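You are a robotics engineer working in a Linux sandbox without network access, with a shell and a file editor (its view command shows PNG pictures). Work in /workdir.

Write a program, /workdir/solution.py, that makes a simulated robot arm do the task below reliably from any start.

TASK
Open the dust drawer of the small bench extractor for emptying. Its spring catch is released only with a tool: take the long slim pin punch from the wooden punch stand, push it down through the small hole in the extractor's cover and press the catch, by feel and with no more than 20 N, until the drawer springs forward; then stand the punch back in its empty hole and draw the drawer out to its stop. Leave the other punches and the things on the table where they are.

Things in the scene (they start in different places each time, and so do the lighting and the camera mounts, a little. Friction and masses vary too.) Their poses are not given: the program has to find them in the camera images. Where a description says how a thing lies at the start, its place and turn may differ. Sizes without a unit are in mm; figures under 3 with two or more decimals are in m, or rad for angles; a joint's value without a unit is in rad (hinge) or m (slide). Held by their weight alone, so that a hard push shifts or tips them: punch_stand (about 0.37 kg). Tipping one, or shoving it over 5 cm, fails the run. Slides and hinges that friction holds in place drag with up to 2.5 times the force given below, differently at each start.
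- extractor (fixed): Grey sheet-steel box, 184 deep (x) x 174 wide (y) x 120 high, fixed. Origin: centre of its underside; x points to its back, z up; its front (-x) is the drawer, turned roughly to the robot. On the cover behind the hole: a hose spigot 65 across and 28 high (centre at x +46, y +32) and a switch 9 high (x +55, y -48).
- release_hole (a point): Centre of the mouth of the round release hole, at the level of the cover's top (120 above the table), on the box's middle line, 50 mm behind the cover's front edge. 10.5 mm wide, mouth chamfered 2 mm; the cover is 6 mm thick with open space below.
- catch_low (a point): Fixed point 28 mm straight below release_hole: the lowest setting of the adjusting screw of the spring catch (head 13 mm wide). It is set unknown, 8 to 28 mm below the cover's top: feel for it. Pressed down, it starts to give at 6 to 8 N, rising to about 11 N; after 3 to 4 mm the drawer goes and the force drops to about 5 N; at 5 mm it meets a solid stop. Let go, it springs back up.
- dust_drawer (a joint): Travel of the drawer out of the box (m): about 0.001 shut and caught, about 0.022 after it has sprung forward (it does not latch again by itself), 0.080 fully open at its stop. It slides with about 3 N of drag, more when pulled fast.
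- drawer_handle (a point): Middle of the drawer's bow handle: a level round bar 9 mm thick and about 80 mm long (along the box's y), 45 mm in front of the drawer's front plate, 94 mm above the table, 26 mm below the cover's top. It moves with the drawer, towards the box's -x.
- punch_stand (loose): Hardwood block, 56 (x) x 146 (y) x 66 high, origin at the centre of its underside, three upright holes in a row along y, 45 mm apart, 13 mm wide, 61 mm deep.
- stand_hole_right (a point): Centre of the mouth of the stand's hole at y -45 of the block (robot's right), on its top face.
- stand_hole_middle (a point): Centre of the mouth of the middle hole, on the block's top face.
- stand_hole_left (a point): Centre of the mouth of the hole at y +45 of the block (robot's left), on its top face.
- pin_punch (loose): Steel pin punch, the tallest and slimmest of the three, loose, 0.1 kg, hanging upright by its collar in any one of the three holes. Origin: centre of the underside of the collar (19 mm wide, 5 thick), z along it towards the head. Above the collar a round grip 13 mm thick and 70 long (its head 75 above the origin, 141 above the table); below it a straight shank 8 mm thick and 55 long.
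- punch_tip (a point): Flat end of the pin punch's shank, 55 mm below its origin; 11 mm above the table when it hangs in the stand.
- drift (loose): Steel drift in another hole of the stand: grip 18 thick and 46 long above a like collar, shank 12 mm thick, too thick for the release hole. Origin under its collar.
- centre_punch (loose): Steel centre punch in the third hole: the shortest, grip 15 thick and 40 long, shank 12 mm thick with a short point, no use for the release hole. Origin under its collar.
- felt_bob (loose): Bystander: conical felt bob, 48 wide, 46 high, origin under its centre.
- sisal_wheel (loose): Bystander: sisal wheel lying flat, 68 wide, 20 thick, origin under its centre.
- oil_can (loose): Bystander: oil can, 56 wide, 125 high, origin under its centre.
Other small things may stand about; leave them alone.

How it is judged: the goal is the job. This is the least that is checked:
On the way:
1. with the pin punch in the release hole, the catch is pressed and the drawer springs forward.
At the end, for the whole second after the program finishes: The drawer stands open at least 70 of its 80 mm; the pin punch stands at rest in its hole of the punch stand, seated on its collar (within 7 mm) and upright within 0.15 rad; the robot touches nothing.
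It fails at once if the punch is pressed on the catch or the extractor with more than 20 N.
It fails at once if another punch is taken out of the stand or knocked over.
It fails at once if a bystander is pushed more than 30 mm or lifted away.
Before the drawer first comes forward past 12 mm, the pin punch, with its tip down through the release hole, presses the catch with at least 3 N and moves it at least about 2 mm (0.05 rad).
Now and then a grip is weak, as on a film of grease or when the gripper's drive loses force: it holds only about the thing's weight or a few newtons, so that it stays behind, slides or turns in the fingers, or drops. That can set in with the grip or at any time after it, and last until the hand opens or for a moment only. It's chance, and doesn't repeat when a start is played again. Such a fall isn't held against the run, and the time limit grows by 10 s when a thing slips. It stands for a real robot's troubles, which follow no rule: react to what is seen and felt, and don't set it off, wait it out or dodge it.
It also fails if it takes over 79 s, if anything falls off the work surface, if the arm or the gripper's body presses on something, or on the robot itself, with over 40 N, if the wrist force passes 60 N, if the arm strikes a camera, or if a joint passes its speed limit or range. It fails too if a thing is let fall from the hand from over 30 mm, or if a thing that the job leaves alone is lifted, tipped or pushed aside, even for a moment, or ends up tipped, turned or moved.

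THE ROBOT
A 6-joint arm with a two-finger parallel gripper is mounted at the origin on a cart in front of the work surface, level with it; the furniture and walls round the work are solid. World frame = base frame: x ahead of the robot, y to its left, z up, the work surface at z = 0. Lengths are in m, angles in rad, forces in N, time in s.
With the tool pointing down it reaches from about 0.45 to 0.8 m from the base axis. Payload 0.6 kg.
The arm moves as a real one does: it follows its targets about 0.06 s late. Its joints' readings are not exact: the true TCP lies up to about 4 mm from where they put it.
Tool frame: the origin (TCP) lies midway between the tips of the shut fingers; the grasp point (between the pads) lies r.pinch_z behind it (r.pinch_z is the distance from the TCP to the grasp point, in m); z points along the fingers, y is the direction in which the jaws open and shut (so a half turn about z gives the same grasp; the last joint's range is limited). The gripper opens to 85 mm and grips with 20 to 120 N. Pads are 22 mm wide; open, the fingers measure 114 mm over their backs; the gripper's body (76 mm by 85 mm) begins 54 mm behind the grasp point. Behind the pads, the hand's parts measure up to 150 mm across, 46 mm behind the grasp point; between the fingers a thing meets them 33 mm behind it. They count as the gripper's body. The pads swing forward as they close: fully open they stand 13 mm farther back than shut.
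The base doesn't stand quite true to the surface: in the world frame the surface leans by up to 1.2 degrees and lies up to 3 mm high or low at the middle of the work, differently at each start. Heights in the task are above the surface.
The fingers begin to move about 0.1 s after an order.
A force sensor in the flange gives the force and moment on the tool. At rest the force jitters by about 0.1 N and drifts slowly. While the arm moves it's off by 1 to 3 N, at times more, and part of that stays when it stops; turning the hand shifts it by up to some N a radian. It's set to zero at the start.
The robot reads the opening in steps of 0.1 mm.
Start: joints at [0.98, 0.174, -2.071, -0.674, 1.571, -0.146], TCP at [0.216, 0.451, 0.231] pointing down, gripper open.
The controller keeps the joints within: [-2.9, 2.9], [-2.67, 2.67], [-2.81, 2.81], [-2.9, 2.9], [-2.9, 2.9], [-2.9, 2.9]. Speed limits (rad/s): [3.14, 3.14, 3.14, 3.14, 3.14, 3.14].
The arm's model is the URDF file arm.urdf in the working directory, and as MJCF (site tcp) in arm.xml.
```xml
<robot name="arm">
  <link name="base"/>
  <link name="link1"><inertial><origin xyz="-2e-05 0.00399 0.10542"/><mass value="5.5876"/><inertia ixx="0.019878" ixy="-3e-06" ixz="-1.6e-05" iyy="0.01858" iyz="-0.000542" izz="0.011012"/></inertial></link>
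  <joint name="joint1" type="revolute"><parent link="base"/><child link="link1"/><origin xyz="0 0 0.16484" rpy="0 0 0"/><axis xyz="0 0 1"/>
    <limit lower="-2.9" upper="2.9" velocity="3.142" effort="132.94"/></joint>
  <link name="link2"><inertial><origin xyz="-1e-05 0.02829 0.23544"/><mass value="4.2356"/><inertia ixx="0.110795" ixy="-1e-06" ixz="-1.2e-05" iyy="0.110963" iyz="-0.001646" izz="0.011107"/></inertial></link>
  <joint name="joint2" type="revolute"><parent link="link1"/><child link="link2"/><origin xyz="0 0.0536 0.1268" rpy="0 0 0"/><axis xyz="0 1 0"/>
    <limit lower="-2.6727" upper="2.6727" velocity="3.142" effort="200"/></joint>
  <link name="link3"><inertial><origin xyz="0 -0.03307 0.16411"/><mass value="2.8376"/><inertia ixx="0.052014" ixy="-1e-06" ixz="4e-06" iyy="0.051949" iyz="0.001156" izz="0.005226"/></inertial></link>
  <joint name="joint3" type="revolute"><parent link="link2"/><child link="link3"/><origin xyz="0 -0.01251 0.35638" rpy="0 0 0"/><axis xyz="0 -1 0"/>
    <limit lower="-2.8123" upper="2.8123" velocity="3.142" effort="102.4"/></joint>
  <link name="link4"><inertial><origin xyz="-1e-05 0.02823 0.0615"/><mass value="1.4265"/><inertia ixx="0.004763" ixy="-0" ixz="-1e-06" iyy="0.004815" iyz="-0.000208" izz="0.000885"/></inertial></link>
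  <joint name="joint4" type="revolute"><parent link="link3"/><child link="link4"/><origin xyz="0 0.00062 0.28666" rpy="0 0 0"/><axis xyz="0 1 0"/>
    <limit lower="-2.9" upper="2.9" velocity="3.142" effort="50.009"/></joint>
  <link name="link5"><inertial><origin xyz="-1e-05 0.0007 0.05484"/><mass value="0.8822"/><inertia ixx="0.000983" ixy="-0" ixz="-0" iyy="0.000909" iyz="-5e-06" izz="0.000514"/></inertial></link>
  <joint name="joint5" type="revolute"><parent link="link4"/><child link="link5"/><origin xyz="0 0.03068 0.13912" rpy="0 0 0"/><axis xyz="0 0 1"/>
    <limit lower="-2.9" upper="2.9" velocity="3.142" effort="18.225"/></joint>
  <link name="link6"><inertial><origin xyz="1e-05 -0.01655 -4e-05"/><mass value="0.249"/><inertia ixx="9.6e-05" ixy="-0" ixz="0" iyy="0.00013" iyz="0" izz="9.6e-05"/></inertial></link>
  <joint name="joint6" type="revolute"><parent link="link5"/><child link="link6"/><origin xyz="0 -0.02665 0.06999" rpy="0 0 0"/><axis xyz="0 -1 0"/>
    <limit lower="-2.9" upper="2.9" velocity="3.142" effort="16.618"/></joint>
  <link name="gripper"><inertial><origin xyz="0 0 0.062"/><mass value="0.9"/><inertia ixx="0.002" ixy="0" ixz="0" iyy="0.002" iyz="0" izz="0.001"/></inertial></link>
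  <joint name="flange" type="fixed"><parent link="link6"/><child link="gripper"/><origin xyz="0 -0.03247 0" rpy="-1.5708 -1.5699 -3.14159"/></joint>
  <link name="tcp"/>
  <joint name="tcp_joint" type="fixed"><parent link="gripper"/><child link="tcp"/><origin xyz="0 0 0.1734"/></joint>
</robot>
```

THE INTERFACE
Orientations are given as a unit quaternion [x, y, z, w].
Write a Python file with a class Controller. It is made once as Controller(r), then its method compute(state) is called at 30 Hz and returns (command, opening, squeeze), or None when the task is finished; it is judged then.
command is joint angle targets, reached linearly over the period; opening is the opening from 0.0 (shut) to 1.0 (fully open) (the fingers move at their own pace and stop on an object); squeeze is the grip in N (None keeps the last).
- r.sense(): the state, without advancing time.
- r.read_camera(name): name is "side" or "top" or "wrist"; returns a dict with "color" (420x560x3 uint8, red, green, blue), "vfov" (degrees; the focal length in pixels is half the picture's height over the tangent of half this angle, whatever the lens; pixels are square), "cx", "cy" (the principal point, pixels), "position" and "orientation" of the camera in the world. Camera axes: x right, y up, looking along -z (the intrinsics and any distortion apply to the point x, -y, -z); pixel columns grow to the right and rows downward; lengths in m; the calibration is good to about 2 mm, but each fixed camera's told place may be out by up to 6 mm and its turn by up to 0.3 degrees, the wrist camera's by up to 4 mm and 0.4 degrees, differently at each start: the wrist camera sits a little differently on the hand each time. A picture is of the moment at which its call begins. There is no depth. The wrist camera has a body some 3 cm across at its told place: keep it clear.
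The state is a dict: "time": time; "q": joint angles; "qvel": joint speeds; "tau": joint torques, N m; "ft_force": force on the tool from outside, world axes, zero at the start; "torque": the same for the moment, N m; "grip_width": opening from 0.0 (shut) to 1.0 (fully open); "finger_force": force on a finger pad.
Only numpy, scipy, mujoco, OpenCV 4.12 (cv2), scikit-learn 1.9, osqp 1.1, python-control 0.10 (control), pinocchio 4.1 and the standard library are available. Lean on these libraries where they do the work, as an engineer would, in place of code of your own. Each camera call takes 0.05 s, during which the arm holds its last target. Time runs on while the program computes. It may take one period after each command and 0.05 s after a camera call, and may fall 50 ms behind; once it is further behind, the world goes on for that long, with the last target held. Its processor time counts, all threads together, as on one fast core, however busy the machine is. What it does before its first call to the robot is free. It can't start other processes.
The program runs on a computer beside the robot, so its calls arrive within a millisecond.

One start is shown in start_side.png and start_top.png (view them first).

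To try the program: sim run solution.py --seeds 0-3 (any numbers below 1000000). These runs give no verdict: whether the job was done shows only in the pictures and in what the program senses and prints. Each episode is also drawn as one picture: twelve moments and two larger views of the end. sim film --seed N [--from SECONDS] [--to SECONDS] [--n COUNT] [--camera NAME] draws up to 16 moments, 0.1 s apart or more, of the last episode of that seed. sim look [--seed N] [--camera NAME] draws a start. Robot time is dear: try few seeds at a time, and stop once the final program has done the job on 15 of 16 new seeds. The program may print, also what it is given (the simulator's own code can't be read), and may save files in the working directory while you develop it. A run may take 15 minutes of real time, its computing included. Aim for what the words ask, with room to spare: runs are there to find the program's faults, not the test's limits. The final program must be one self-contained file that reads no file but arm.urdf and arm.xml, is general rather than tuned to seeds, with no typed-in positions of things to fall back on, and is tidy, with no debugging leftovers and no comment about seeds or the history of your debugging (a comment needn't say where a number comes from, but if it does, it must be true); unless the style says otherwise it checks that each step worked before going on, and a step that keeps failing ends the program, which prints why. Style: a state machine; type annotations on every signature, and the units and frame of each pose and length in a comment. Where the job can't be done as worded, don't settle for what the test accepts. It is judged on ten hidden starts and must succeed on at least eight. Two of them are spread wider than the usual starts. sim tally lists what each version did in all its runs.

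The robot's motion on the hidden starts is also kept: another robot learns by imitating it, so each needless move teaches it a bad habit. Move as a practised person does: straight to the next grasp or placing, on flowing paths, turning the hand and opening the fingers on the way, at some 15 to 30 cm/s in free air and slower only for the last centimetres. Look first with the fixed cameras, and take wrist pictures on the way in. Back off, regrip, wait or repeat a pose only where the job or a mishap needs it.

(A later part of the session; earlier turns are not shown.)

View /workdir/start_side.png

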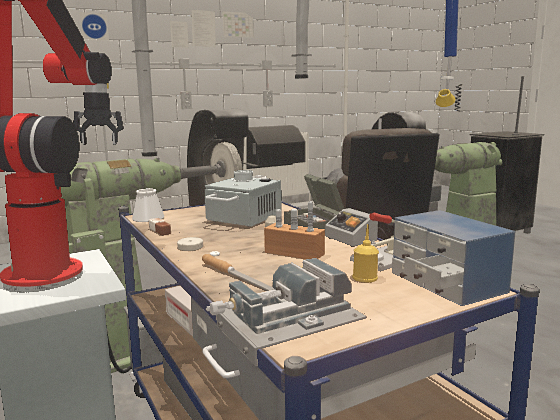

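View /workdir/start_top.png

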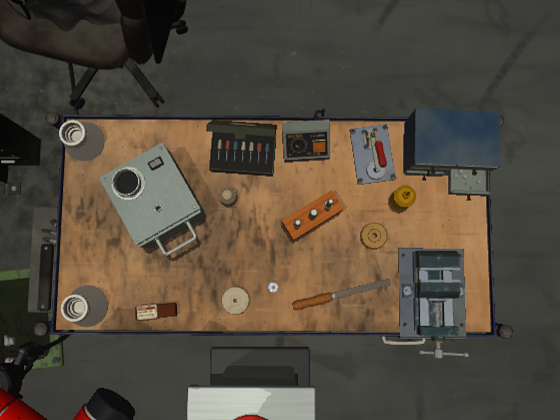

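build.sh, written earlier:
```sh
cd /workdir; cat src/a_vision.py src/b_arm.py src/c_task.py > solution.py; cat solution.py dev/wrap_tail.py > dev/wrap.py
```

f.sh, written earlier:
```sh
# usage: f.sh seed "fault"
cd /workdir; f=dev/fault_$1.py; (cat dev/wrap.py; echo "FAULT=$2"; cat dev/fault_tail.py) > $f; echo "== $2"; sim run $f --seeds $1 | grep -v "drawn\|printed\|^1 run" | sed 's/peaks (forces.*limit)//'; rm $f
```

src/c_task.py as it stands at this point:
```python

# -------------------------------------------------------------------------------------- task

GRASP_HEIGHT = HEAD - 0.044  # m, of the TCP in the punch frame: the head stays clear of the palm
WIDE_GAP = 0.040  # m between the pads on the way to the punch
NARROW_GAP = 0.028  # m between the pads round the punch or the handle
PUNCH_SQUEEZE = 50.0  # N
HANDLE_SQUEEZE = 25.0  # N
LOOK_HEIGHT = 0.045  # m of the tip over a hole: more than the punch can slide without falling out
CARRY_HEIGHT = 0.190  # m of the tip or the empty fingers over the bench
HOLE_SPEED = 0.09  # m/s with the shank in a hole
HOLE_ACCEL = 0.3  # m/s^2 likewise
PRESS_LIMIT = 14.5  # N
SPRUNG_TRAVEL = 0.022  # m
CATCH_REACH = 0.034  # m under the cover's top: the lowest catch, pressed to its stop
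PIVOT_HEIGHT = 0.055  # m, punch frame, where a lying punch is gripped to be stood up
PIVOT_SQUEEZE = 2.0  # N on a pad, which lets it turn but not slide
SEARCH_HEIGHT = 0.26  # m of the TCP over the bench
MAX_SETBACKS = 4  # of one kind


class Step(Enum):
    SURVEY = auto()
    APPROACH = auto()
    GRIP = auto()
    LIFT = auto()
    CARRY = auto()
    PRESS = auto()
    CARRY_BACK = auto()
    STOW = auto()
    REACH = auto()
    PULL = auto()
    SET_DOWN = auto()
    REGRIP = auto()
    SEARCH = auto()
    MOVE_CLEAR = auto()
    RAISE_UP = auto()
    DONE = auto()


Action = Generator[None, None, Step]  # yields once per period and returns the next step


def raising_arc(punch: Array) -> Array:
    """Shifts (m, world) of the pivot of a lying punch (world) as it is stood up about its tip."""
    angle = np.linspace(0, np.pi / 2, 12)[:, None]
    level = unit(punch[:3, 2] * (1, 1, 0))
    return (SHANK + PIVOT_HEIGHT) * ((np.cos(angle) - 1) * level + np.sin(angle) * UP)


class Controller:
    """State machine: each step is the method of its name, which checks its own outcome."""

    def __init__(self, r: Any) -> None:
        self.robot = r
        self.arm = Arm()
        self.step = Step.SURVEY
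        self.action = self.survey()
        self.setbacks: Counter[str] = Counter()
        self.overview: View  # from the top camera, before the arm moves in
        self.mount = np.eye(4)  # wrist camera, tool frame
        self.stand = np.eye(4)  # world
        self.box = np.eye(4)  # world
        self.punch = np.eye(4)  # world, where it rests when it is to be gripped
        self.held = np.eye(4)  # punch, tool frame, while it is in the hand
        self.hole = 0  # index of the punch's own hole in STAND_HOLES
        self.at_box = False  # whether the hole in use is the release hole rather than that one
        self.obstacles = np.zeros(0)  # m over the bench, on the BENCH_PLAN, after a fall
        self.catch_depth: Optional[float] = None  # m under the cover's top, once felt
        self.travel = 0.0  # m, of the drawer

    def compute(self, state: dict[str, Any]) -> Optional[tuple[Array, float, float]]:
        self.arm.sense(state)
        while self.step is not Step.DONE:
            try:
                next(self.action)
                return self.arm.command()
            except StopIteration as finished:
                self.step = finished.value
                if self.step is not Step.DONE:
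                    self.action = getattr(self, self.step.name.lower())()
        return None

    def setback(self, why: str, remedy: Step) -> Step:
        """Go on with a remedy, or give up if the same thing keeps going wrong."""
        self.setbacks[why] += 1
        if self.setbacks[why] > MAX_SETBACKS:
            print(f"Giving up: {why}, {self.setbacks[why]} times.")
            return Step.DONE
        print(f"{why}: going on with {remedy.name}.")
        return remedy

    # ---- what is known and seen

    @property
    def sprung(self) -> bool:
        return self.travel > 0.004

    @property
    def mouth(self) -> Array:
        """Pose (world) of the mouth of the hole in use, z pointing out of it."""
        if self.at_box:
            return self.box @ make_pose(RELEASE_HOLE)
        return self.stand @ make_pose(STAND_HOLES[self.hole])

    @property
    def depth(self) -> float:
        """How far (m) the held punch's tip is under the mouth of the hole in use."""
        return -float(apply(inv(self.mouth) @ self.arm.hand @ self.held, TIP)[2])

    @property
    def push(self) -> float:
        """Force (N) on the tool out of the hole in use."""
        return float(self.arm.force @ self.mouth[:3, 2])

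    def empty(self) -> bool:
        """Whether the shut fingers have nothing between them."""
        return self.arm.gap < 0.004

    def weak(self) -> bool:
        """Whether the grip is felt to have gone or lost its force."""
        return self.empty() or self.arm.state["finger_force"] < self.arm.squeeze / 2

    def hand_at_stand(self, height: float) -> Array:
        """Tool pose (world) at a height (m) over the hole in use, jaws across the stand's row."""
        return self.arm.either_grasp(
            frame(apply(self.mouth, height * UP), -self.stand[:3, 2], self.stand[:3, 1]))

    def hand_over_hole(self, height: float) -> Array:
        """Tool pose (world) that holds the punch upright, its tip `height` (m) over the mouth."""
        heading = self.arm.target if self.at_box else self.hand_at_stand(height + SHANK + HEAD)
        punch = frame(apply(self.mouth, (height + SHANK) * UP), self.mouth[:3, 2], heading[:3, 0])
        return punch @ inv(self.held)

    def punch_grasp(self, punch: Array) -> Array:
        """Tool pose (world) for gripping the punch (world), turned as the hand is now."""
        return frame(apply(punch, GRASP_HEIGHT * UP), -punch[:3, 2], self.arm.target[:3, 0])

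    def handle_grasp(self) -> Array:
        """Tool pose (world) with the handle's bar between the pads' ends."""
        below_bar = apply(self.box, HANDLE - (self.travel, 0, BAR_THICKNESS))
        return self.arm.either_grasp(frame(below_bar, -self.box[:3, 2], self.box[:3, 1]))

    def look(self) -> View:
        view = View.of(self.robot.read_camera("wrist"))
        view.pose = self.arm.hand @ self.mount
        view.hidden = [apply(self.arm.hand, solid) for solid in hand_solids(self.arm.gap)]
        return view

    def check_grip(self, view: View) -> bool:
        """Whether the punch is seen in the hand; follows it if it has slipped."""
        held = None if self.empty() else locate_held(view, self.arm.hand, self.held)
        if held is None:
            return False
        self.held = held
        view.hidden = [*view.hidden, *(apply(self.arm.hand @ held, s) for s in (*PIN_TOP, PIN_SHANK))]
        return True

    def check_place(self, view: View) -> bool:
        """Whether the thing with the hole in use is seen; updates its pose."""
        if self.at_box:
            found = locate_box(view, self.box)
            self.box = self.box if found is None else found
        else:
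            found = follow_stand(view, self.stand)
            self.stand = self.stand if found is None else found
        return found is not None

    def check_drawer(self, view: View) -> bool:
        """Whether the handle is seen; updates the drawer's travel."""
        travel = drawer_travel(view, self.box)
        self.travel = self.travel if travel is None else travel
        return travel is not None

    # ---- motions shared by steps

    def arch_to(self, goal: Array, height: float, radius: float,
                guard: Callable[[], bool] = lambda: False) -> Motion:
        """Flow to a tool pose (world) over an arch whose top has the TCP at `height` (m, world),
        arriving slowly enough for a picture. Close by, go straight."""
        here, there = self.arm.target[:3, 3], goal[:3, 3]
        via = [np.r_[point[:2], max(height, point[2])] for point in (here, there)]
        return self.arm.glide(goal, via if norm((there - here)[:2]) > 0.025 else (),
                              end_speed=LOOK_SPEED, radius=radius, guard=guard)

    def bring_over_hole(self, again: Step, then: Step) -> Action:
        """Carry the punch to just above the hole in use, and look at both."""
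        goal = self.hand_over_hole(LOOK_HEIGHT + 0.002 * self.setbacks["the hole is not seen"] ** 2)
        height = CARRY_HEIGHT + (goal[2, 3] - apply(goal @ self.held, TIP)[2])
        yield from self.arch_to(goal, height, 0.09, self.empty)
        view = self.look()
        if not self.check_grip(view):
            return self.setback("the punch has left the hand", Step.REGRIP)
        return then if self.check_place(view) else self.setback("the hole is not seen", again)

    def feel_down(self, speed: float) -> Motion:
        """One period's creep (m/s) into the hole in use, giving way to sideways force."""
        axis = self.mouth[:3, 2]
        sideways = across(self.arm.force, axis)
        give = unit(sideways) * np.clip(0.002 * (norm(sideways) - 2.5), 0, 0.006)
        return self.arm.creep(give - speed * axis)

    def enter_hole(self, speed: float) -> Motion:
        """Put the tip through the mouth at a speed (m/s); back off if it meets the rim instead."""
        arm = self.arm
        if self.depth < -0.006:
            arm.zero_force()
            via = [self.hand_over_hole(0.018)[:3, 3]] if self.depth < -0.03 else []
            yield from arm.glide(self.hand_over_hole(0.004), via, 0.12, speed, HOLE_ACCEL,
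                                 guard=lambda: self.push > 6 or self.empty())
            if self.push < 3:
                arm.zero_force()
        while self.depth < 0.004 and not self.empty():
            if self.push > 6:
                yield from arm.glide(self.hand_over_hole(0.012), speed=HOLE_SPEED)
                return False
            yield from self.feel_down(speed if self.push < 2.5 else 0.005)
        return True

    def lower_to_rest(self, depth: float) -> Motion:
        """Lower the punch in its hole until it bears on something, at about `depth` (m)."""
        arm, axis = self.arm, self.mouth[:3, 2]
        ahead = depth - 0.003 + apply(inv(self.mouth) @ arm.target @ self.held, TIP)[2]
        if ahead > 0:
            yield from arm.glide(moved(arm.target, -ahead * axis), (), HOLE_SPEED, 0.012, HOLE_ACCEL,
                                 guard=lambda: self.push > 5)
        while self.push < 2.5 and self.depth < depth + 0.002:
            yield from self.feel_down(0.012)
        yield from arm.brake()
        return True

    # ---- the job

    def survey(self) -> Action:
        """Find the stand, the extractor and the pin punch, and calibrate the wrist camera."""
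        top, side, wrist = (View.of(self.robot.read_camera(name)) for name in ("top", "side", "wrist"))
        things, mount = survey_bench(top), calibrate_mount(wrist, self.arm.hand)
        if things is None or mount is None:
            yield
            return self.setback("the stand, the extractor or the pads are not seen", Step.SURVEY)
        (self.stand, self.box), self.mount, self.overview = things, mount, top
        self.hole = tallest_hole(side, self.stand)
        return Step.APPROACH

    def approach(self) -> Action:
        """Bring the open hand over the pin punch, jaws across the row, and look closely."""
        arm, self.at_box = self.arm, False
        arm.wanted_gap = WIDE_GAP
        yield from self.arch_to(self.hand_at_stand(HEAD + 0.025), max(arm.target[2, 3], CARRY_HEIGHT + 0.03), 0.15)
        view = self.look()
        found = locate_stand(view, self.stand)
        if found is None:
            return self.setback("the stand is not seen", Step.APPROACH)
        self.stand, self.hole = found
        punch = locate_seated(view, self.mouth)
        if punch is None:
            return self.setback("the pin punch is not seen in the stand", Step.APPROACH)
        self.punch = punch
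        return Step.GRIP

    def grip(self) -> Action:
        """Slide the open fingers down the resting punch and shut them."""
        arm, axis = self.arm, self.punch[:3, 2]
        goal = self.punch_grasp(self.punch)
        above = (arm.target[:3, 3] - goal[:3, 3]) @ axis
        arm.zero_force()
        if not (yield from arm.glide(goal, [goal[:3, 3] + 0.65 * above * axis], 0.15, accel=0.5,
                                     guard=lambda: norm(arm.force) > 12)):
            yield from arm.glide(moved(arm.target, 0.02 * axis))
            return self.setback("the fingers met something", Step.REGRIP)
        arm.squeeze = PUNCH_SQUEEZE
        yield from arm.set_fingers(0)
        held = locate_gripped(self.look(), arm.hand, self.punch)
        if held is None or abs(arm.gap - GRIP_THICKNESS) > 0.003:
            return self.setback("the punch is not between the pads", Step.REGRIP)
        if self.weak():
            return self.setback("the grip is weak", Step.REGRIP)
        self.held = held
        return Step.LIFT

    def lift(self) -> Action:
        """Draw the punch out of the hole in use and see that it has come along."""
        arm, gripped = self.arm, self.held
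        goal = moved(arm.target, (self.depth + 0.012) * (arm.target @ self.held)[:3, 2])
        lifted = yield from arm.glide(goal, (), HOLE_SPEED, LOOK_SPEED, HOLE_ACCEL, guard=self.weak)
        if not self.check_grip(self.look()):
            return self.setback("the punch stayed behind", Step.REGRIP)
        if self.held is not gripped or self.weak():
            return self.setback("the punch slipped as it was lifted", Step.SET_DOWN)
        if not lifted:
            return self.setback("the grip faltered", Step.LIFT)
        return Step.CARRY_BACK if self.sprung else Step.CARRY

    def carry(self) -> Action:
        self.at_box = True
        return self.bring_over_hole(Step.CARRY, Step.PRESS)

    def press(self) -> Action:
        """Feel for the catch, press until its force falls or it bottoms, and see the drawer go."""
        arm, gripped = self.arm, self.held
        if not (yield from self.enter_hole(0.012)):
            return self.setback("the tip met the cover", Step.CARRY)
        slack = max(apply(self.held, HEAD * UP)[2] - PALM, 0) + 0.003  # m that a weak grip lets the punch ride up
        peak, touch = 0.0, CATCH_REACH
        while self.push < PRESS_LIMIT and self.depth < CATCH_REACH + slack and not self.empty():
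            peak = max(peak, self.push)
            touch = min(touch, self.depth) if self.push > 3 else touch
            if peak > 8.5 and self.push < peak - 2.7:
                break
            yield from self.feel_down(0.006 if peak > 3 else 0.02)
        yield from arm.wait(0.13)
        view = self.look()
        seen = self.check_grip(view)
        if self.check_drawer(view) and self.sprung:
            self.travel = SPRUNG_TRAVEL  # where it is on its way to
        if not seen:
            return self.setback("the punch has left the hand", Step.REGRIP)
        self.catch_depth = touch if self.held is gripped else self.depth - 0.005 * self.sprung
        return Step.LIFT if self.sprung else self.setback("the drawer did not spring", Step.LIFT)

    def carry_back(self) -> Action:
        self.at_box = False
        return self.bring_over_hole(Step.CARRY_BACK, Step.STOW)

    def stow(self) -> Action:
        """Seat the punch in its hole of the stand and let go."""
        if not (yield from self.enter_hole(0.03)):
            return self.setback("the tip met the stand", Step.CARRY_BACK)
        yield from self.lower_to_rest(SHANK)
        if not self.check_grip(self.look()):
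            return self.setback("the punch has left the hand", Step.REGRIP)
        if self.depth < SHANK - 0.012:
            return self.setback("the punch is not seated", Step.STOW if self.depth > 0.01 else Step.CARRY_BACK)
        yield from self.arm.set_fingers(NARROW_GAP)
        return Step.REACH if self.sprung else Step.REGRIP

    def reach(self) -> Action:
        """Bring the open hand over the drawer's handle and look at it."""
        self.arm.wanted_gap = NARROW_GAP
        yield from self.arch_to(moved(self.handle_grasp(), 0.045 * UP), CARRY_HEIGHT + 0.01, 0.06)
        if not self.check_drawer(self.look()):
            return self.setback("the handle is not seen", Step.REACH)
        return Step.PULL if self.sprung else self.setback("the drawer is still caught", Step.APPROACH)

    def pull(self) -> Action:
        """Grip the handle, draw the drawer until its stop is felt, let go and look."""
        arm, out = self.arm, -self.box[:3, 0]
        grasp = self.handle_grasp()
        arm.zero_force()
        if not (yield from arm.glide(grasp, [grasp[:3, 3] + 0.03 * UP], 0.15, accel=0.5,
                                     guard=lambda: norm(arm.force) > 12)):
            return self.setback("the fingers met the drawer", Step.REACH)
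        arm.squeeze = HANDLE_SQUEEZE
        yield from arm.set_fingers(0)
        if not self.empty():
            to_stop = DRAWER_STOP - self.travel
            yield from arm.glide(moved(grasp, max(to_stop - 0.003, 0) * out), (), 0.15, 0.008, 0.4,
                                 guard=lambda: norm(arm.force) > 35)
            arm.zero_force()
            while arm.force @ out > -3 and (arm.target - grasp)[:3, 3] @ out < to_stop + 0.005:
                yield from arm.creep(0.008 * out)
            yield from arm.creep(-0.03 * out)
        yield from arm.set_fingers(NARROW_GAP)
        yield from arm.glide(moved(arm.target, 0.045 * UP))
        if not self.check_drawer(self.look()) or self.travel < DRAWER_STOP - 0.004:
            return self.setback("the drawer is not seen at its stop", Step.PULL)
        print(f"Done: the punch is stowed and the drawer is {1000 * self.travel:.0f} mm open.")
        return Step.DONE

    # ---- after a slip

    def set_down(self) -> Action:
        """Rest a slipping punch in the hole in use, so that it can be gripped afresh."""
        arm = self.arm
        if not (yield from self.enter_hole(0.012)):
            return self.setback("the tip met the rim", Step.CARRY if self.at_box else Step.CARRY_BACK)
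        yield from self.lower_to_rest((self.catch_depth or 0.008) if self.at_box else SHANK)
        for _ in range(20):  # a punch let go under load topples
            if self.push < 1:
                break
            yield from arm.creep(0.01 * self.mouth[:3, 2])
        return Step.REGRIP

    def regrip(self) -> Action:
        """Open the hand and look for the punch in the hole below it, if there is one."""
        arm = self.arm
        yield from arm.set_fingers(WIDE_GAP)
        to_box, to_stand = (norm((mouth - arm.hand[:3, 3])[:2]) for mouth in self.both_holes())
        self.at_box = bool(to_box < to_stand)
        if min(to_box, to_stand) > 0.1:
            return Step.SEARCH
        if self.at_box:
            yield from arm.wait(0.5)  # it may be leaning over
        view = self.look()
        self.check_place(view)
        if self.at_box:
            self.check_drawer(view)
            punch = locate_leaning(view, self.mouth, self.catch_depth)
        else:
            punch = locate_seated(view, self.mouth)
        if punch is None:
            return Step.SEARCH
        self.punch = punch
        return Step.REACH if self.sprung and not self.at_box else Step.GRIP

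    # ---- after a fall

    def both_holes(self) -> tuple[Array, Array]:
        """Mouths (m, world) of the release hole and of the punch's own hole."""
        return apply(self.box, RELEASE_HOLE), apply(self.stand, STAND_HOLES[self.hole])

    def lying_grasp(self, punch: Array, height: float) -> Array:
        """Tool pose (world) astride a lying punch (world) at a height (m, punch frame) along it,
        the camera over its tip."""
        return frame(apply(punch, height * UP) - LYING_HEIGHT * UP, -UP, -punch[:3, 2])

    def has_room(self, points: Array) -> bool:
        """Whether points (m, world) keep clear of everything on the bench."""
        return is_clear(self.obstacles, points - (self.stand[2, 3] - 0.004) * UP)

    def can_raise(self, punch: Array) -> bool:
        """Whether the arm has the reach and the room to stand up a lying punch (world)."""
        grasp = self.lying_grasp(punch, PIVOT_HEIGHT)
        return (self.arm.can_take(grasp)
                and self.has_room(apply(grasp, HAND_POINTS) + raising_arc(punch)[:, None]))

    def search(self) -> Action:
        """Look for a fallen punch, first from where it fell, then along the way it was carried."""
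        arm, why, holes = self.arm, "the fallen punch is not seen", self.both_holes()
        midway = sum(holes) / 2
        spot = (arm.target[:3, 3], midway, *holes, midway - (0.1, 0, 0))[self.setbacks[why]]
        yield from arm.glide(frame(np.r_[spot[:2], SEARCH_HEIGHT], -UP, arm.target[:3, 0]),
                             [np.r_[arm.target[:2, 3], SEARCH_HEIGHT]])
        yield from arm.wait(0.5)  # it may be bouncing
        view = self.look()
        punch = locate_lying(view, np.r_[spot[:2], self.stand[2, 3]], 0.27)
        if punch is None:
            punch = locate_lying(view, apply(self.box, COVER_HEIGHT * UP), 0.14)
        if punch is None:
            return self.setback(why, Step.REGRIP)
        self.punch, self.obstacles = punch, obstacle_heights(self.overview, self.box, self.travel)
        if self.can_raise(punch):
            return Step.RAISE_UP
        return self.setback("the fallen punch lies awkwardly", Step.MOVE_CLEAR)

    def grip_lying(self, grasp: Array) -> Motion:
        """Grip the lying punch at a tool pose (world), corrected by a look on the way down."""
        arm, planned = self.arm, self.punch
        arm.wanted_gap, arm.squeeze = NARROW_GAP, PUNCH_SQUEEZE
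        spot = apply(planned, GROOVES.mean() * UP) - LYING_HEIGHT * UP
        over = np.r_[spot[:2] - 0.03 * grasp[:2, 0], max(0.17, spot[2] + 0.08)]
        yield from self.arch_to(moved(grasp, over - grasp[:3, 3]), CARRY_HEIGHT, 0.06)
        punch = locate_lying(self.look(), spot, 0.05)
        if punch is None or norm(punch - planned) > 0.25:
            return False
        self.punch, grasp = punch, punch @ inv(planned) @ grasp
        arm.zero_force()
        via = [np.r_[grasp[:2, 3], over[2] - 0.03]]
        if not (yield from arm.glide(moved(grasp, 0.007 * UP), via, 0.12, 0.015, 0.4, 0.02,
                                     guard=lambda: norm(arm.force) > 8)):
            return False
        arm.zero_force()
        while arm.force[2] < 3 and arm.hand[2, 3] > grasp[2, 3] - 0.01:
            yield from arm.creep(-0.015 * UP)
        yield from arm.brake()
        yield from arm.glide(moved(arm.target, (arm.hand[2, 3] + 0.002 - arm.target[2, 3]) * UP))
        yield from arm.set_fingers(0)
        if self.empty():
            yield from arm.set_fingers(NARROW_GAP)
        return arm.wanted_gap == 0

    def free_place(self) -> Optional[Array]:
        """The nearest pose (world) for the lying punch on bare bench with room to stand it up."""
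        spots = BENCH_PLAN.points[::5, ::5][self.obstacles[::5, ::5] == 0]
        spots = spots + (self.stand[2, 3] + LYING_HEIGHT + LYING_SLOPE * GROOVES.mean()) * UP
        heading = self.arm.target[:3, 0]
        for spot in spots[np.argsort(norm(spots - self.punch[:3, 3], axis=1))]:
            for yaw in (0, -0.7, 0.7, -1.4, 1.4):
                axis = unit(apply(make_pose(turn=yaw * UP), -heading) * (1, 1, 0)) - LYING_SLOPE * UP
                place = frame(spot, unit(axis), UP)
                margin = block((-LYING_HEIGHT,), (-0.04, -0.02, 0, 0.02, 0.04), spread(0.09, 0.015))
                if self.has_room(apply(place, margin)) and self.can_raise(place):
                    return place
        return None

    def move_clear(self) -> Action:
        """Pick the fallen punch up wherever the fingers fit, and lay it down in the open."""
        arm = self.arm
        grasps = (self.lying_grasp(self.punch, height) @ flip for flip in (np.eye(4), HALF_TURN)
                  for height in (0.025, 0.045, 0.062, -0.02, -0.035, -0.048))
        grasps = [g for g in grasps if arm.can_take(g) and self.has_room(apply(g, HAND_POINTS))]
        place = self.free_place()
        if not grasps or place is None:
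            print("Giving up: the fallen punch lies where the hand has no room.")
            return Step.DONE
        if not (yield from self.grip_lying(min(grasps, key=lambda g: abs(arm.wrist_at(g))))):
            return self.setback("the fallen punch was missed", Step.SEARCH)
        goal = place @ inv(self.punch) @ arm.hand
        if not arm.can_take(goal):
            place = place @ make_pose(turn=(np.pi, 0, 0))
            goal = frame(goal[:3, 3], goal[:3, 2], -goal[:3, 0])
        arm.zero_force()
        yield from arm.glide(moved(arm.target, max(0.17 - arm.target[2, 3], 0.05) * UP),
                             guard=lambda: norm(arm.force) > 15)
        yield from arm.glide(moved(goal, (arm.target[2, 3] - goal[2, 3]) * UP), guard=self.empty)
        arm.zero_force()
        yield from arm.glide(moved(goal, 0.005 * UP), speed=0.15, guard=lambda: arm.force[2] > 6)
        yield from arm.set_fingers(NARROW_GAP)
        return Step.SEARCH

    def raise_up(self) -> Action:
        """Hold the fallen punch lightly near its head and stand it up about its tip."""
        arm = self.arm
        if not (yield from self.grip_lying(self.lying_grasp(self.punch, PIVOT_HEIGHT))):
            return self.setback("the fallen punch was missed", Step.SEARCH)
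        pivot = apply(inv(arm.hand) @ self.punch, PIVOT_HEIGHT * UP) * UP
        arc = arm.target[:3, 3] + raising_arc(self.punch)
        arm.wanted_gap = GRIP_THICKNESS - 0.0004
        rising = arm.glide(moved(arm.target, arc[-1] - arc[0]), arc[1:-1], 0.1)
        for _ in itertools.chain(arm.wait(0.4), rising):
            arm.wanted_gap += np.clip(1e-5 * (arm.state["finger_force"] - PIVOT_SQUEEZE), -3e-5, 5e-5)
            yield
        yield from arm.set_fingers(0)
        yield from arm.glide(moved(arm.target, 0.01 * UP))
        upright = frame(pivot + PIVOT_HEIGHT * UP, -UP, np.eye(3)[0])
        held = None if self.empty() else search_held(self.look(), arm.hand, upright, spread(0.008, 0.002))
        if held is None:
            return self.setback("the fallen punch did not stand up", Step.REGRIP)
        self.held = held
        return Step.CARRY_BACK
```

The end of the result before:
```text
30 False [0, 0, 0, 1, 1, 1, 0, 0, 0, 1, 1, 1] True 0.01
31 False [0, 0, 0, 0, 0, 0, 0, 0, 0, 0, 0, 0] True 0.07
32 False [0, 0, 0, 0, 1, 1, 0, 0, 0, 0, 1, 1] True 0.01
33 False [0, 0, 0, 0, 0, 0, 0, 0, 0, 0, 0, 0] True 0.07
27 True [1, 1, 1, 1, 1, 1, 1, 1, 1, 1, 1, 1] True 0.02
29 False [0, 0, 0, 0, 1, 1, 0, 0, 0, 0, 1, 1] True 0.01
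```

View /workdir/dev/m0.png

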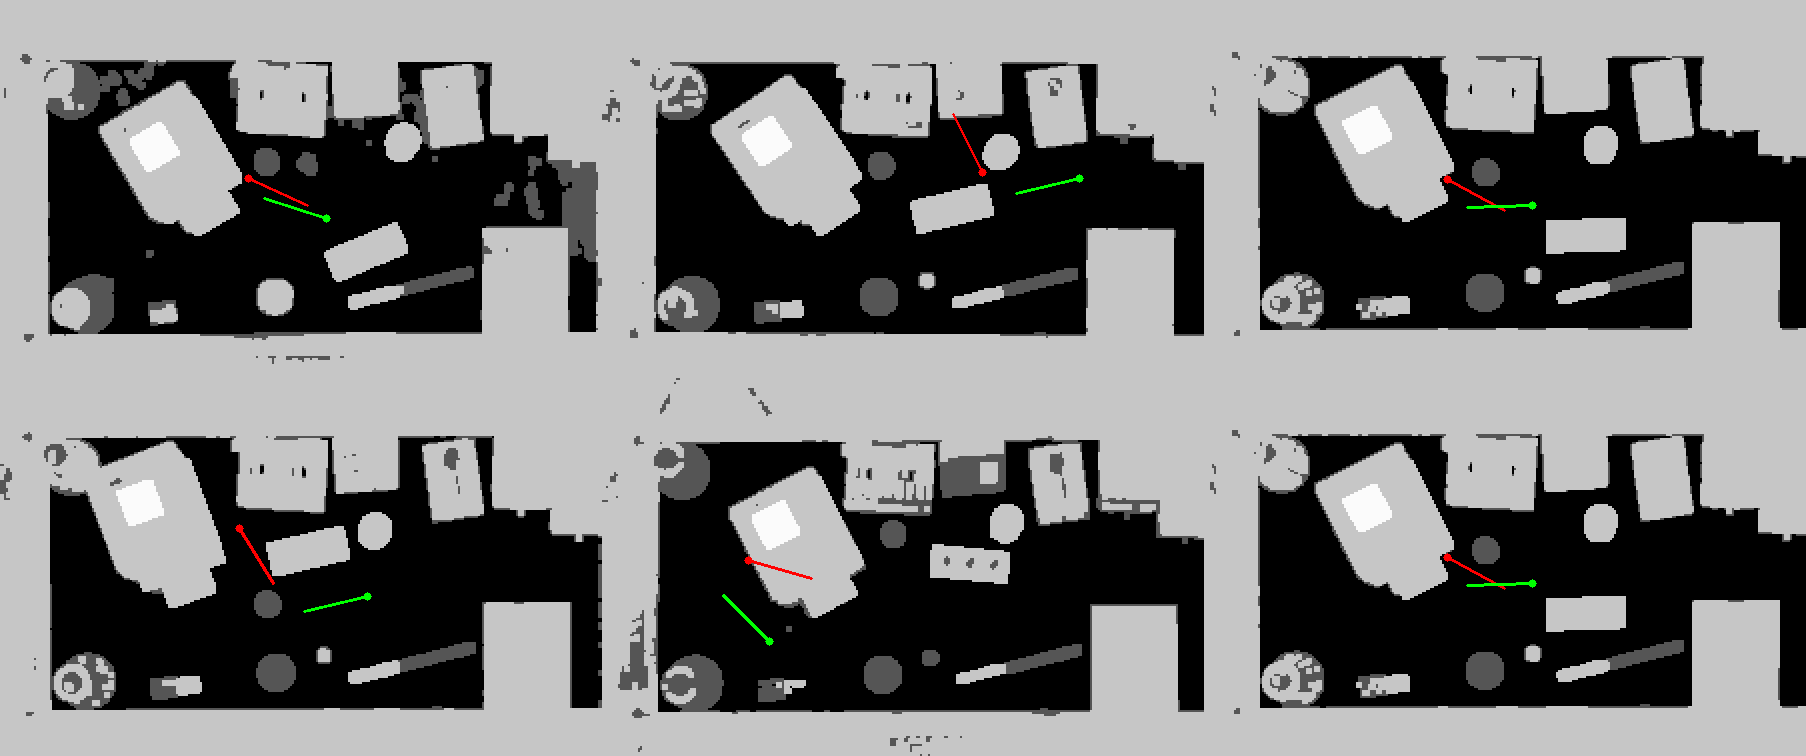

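```bash
cd /workdir; python - <<'E'
s=open('src/c_task.py').read()
a=s.index("    def free_place(");b=s.index("    def raise_up(")
s=s[:a]+'''    def free_place(self, grasp: Array) -> Optional[Array]:
        """The nearest tool pose (world) at which the lying punch, gripped at `grasp` (world), can
        be laid on bare bench with room to stand it up."""
        spots = BENCH_PLAN.points[::5, ::5][self.obstacles[::5, ::5] == 0]
        spots = spots + (self.stand[2, 3] + LYING_HEIGHT + LYING_SLOPE * GROOVES.mean()) * UP
        surroundings = block((-LYING_HEIGHT,), spread(0.04, 0.02), spread(0.09, 0.015))
        heading = math.atan2(-grasp[1, 0], -grasp[0, 0])
        for spot in spots[np.argsort(norm(spots - self.punch[:3, 3], axis=1))]:
            for yaw in heading + np.array([0, -0.7, 0.7, -1.4, 1.4, np.pi]):
                place = frame(spot, unit(np.array([math.cos(yaw), math.sin(yaw), -LYING_SLOPE])), UP)
                goal = place @ inv(self.punch) @ grasp
                if self.has_room(apply(place, surroundings)) and self.can_raise(place) and self.fits(goal):
                    return goal
        return None

    def move_clear(self) -> Action:
        """Pick the fallen punch up wherever the fingers fit, and lay it down in the open."""
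        arm = self.arm
        grasps = [self.lying_grasp(self.punch, height) @ flip for flip in (np.eye(4), HALF_TURN)
                  for height in (0.025, 0.045, 0.062, -0.02, -0.035, -0.048)]
        grasp = min(filter(self.fits, grasps), key=lambda g: round(abs(arm.wrist_at(g))), default=None)
        goal = None if grasp is None else self.free_place(grasp)
        if goal is None:
            print("Giving up: the fallen punch lies where the hand has no room.")
            return Step.DONE
        if not (yield from self.grip_lying(grasp)):
            return self.setback("the fallen punch was missed", Step.SEARCH)
        arm.zero_force()
        if (yield from arm.glide(moved(arm.target, (CARRY_HEIGHT - arm.target[2, 3]) * UP),
                                 guard=lambda: norm(arm.force) > 15)):
            yield from arm.glide(moved(goal, (CARRY_HEIGHT - goal[2, 3]) * UP))
        else:
            goal = grasp
        arm.zero_force()
        yield from arm.glide(moved(goal, 0.005 * UP), speed=0.15, guard=lambda: arm.force[2] > 6)
        yield from arm.set_fingers(NARROW_GAP)
        return Step.SEARCH

'''+s[b:]
s=s.replace('''    def can_raise(self, punch: Array) -> bool:
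        """Whether the arm has the reach and the room to stand up a lying punch (world)."""
        grasp = self.lying_grasp(punch, PIVOT_HEIGHT)
        return (self.arm.can_take(grasp)
                and self.has_room(apply(grasp, HAND_POINTS) + raising_arc(punch)[:, None]))
''','''    def fits(self, pose: Array) -> bool:
        """Whether the hand has the reach and the room for a downward tool pose (world)."""
        return self.has_room(apply(pose, HAND_POINTS)) and self.arm.can_take(pose)

    def can_raise(self, punch: Array) -> bool:
        """Whether the hand has the reach and the room to stand up a lying punch (world)."""
        grasp = self.lying_grasp(punch, PIVOT_HEIGHT)
        return all(self.fits(moved(grasp, shift)) for shift in raising_arc(punch))
''')
open('src/c_task.py','w').write(s)
E
sh dev/build.sh; sh dev/f.sh 27 "('blip','CARRY',1,.7,(16,10))"; sh dev/f.sh 5 "('loose','LIFT',2,0.1,14.)";  sh dev/f.sh 29 "('blip','CARRY_BACK',1,1.0,(16,10))"; sh dev/f.sh 30 "('blip','CARRY',1,1.0,(16,10))"; sh dev/f.sh 31 "('blip','PRESS',1,.1,(16,10))"
```

```text
== ('blip','CARRY',1,.7,(16,10))
seed 27: ran (51.13 s, 0.79 s of it while the program computed)
  : {'wrist_N': 22.38, 'joint_speed': 0.43}
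    data/run_034.pkl
    [0.0] APPROACH [2.9] GRIP [4.1] LIFT [5.0] CARRY the punch has left the hand: going on with REGRIP.
    [6.4] REGRIP [6.8] SEARCH the fallen punch lies awkwardly: going on with MOVE_CLEAR.
    [7.7] MOVE_CLEAR [17.3] SEARCH [19.1] RAISE_UP [28.4] CARRY_BACK [30.6] STOW [32.5] REGRIP [32.7] GRIP [33.6] LIFT [34.6] CARRY [36.7] PRESS [39.7] LIFT [40.3] CARRY_BACK [42.4] STOW [44.7] REACH [46.6] PULL Done: the punch is stowed and the drawer is 80 mm open.
    [49.8] DONE 
== ('loose','LIFT',2,0.1,14.)
seed 5: ran (28.52 s, 1.29 s of it while the program computed)
  : {'wrist_N': 17.68, 'joint_speed': 0.41}
    data/run_035.pkl
    [0.0] APPROACH [2.7] GRIP [3.9] LIFT [4.8] CARRY [6.5] PRESS [10.0] LIFT the punch slipped as it was lifted: going on with SET_DOWN.
    [10.3] SET_DOWN ff 0.1 14.0
    [10.7] REGRIP [11.5] GRIP [12.5] LIFT the punch slipped as it was lifted: going on with SET_DOWN.
    [12.7] SET_DOWN [13.4] REGRIP [14.2] GRIP [15.4] LIFT the punch slipped as it was lifted: going on with SET_DOWN.
    [15.6] SET_DOWN [16.3] REGRIP [17.1] GRIP [18.1] LIFT [18.7] CARRY_BACK [20.4] STOW [22.7] REACH [24.2] PULL Done: the punch is stowed and the drawer is 79 mm open.
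    [27.2] DONE 
== ('blip','CARRY_BACK',1,1.0,(16,10))
seed 29: ran (52.02 s, 1.9 s of it while the program computed)
  : {'wrist_N': 13.05, 'joint_speed': 0.49}
    data/run_036.pkl
    [0.0] APPROACH [3.4] GRIP [4.5] LIFT [5.5] CARRY [8.0] PRESS [11.8] LIFT [12.6] CARRY_BACK the punch has left the hand: going on with REGRIP.
    [14.2] REGRIP [14.7] SEARCH the fallen punch lies awkwardly: going on with MOVE_CLEAR.
    [15.5] MOVE_CLEAR [24.6] SEARCH the fallen punch is not seen: going on with REGRIP.
    [26.4] REGRIP [26.8] SEARCH the fallen punch is not seen: going on with REGRIP.
    [27.9] REGRIP [28.2] SEARCH the fallen punch is not seen: going on with REGRIP.
    [29.9] REGRIP [30.8] SEARCH [33.9] RAISE_UP [40.8] CARRY_BACK [43.2] STOW [45.0] REACH [47.4] PULL Done: the punch is stowed and the drawer is 81 mm open.
    [50.7] DONE 
== ('blip','CARRY',1,1.0,(16,10))
seed 30: ran (13.4 s, 1.18 s of it while the program computed)
  : {'wrist_N': 2.88, 'joint_speed': 0.3}
    data/run_037.pkl
    [0.0] APPROACH [3.3] GRIP [4.5] LIFT [5.5] CARRY the punch has left the hand: going on with REGRIP.
    [7.1] REGRIP [8.1] SEARCH the fallen punch is not seen: going on with REGRIP.
    [9.3] REGRIP [10.2] SEARCH the fallen punch lies awkwardly: going on with MOVE_CLEAR.
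    Giving up: the fallen punch lies where the hand has no room.
    [11.9] DONE 
== ('blip','PRESS',1,.1,(16,10))
seed 31: ran (23.15 s, 2.5 s of it while the program computed)
  : {'wrist_N': 3.15, 'joint_speed': 0.43}
    data/run_038.pkl
    [0.0] APPROACH [3.2] GRIP [4.4] LIFT [5.4] CARRY [7.7] PRESS the punch has left the hand: going on with REGRIP.
    [8.5] REGRIP [9.4] SEARCH the fallen punch is not seen: going on with REGRIP.
    [11.0] REGRIP [11.9] SEARCH the fallen punch is not seen: going on with REGRIP.
    [14.0] REGRIP [14.3] SEARCH the fallen punch is not seen: going on with REGRIP.
    [16.0] REGRIP [16.8] SEARCH the fallen punch is not seen: going on with REGRIP.
    [19.6] REGRIP [19.9] SEARCH Giving up: the fallen punch is not seen, 5 times.
    [21.6] DONE
```

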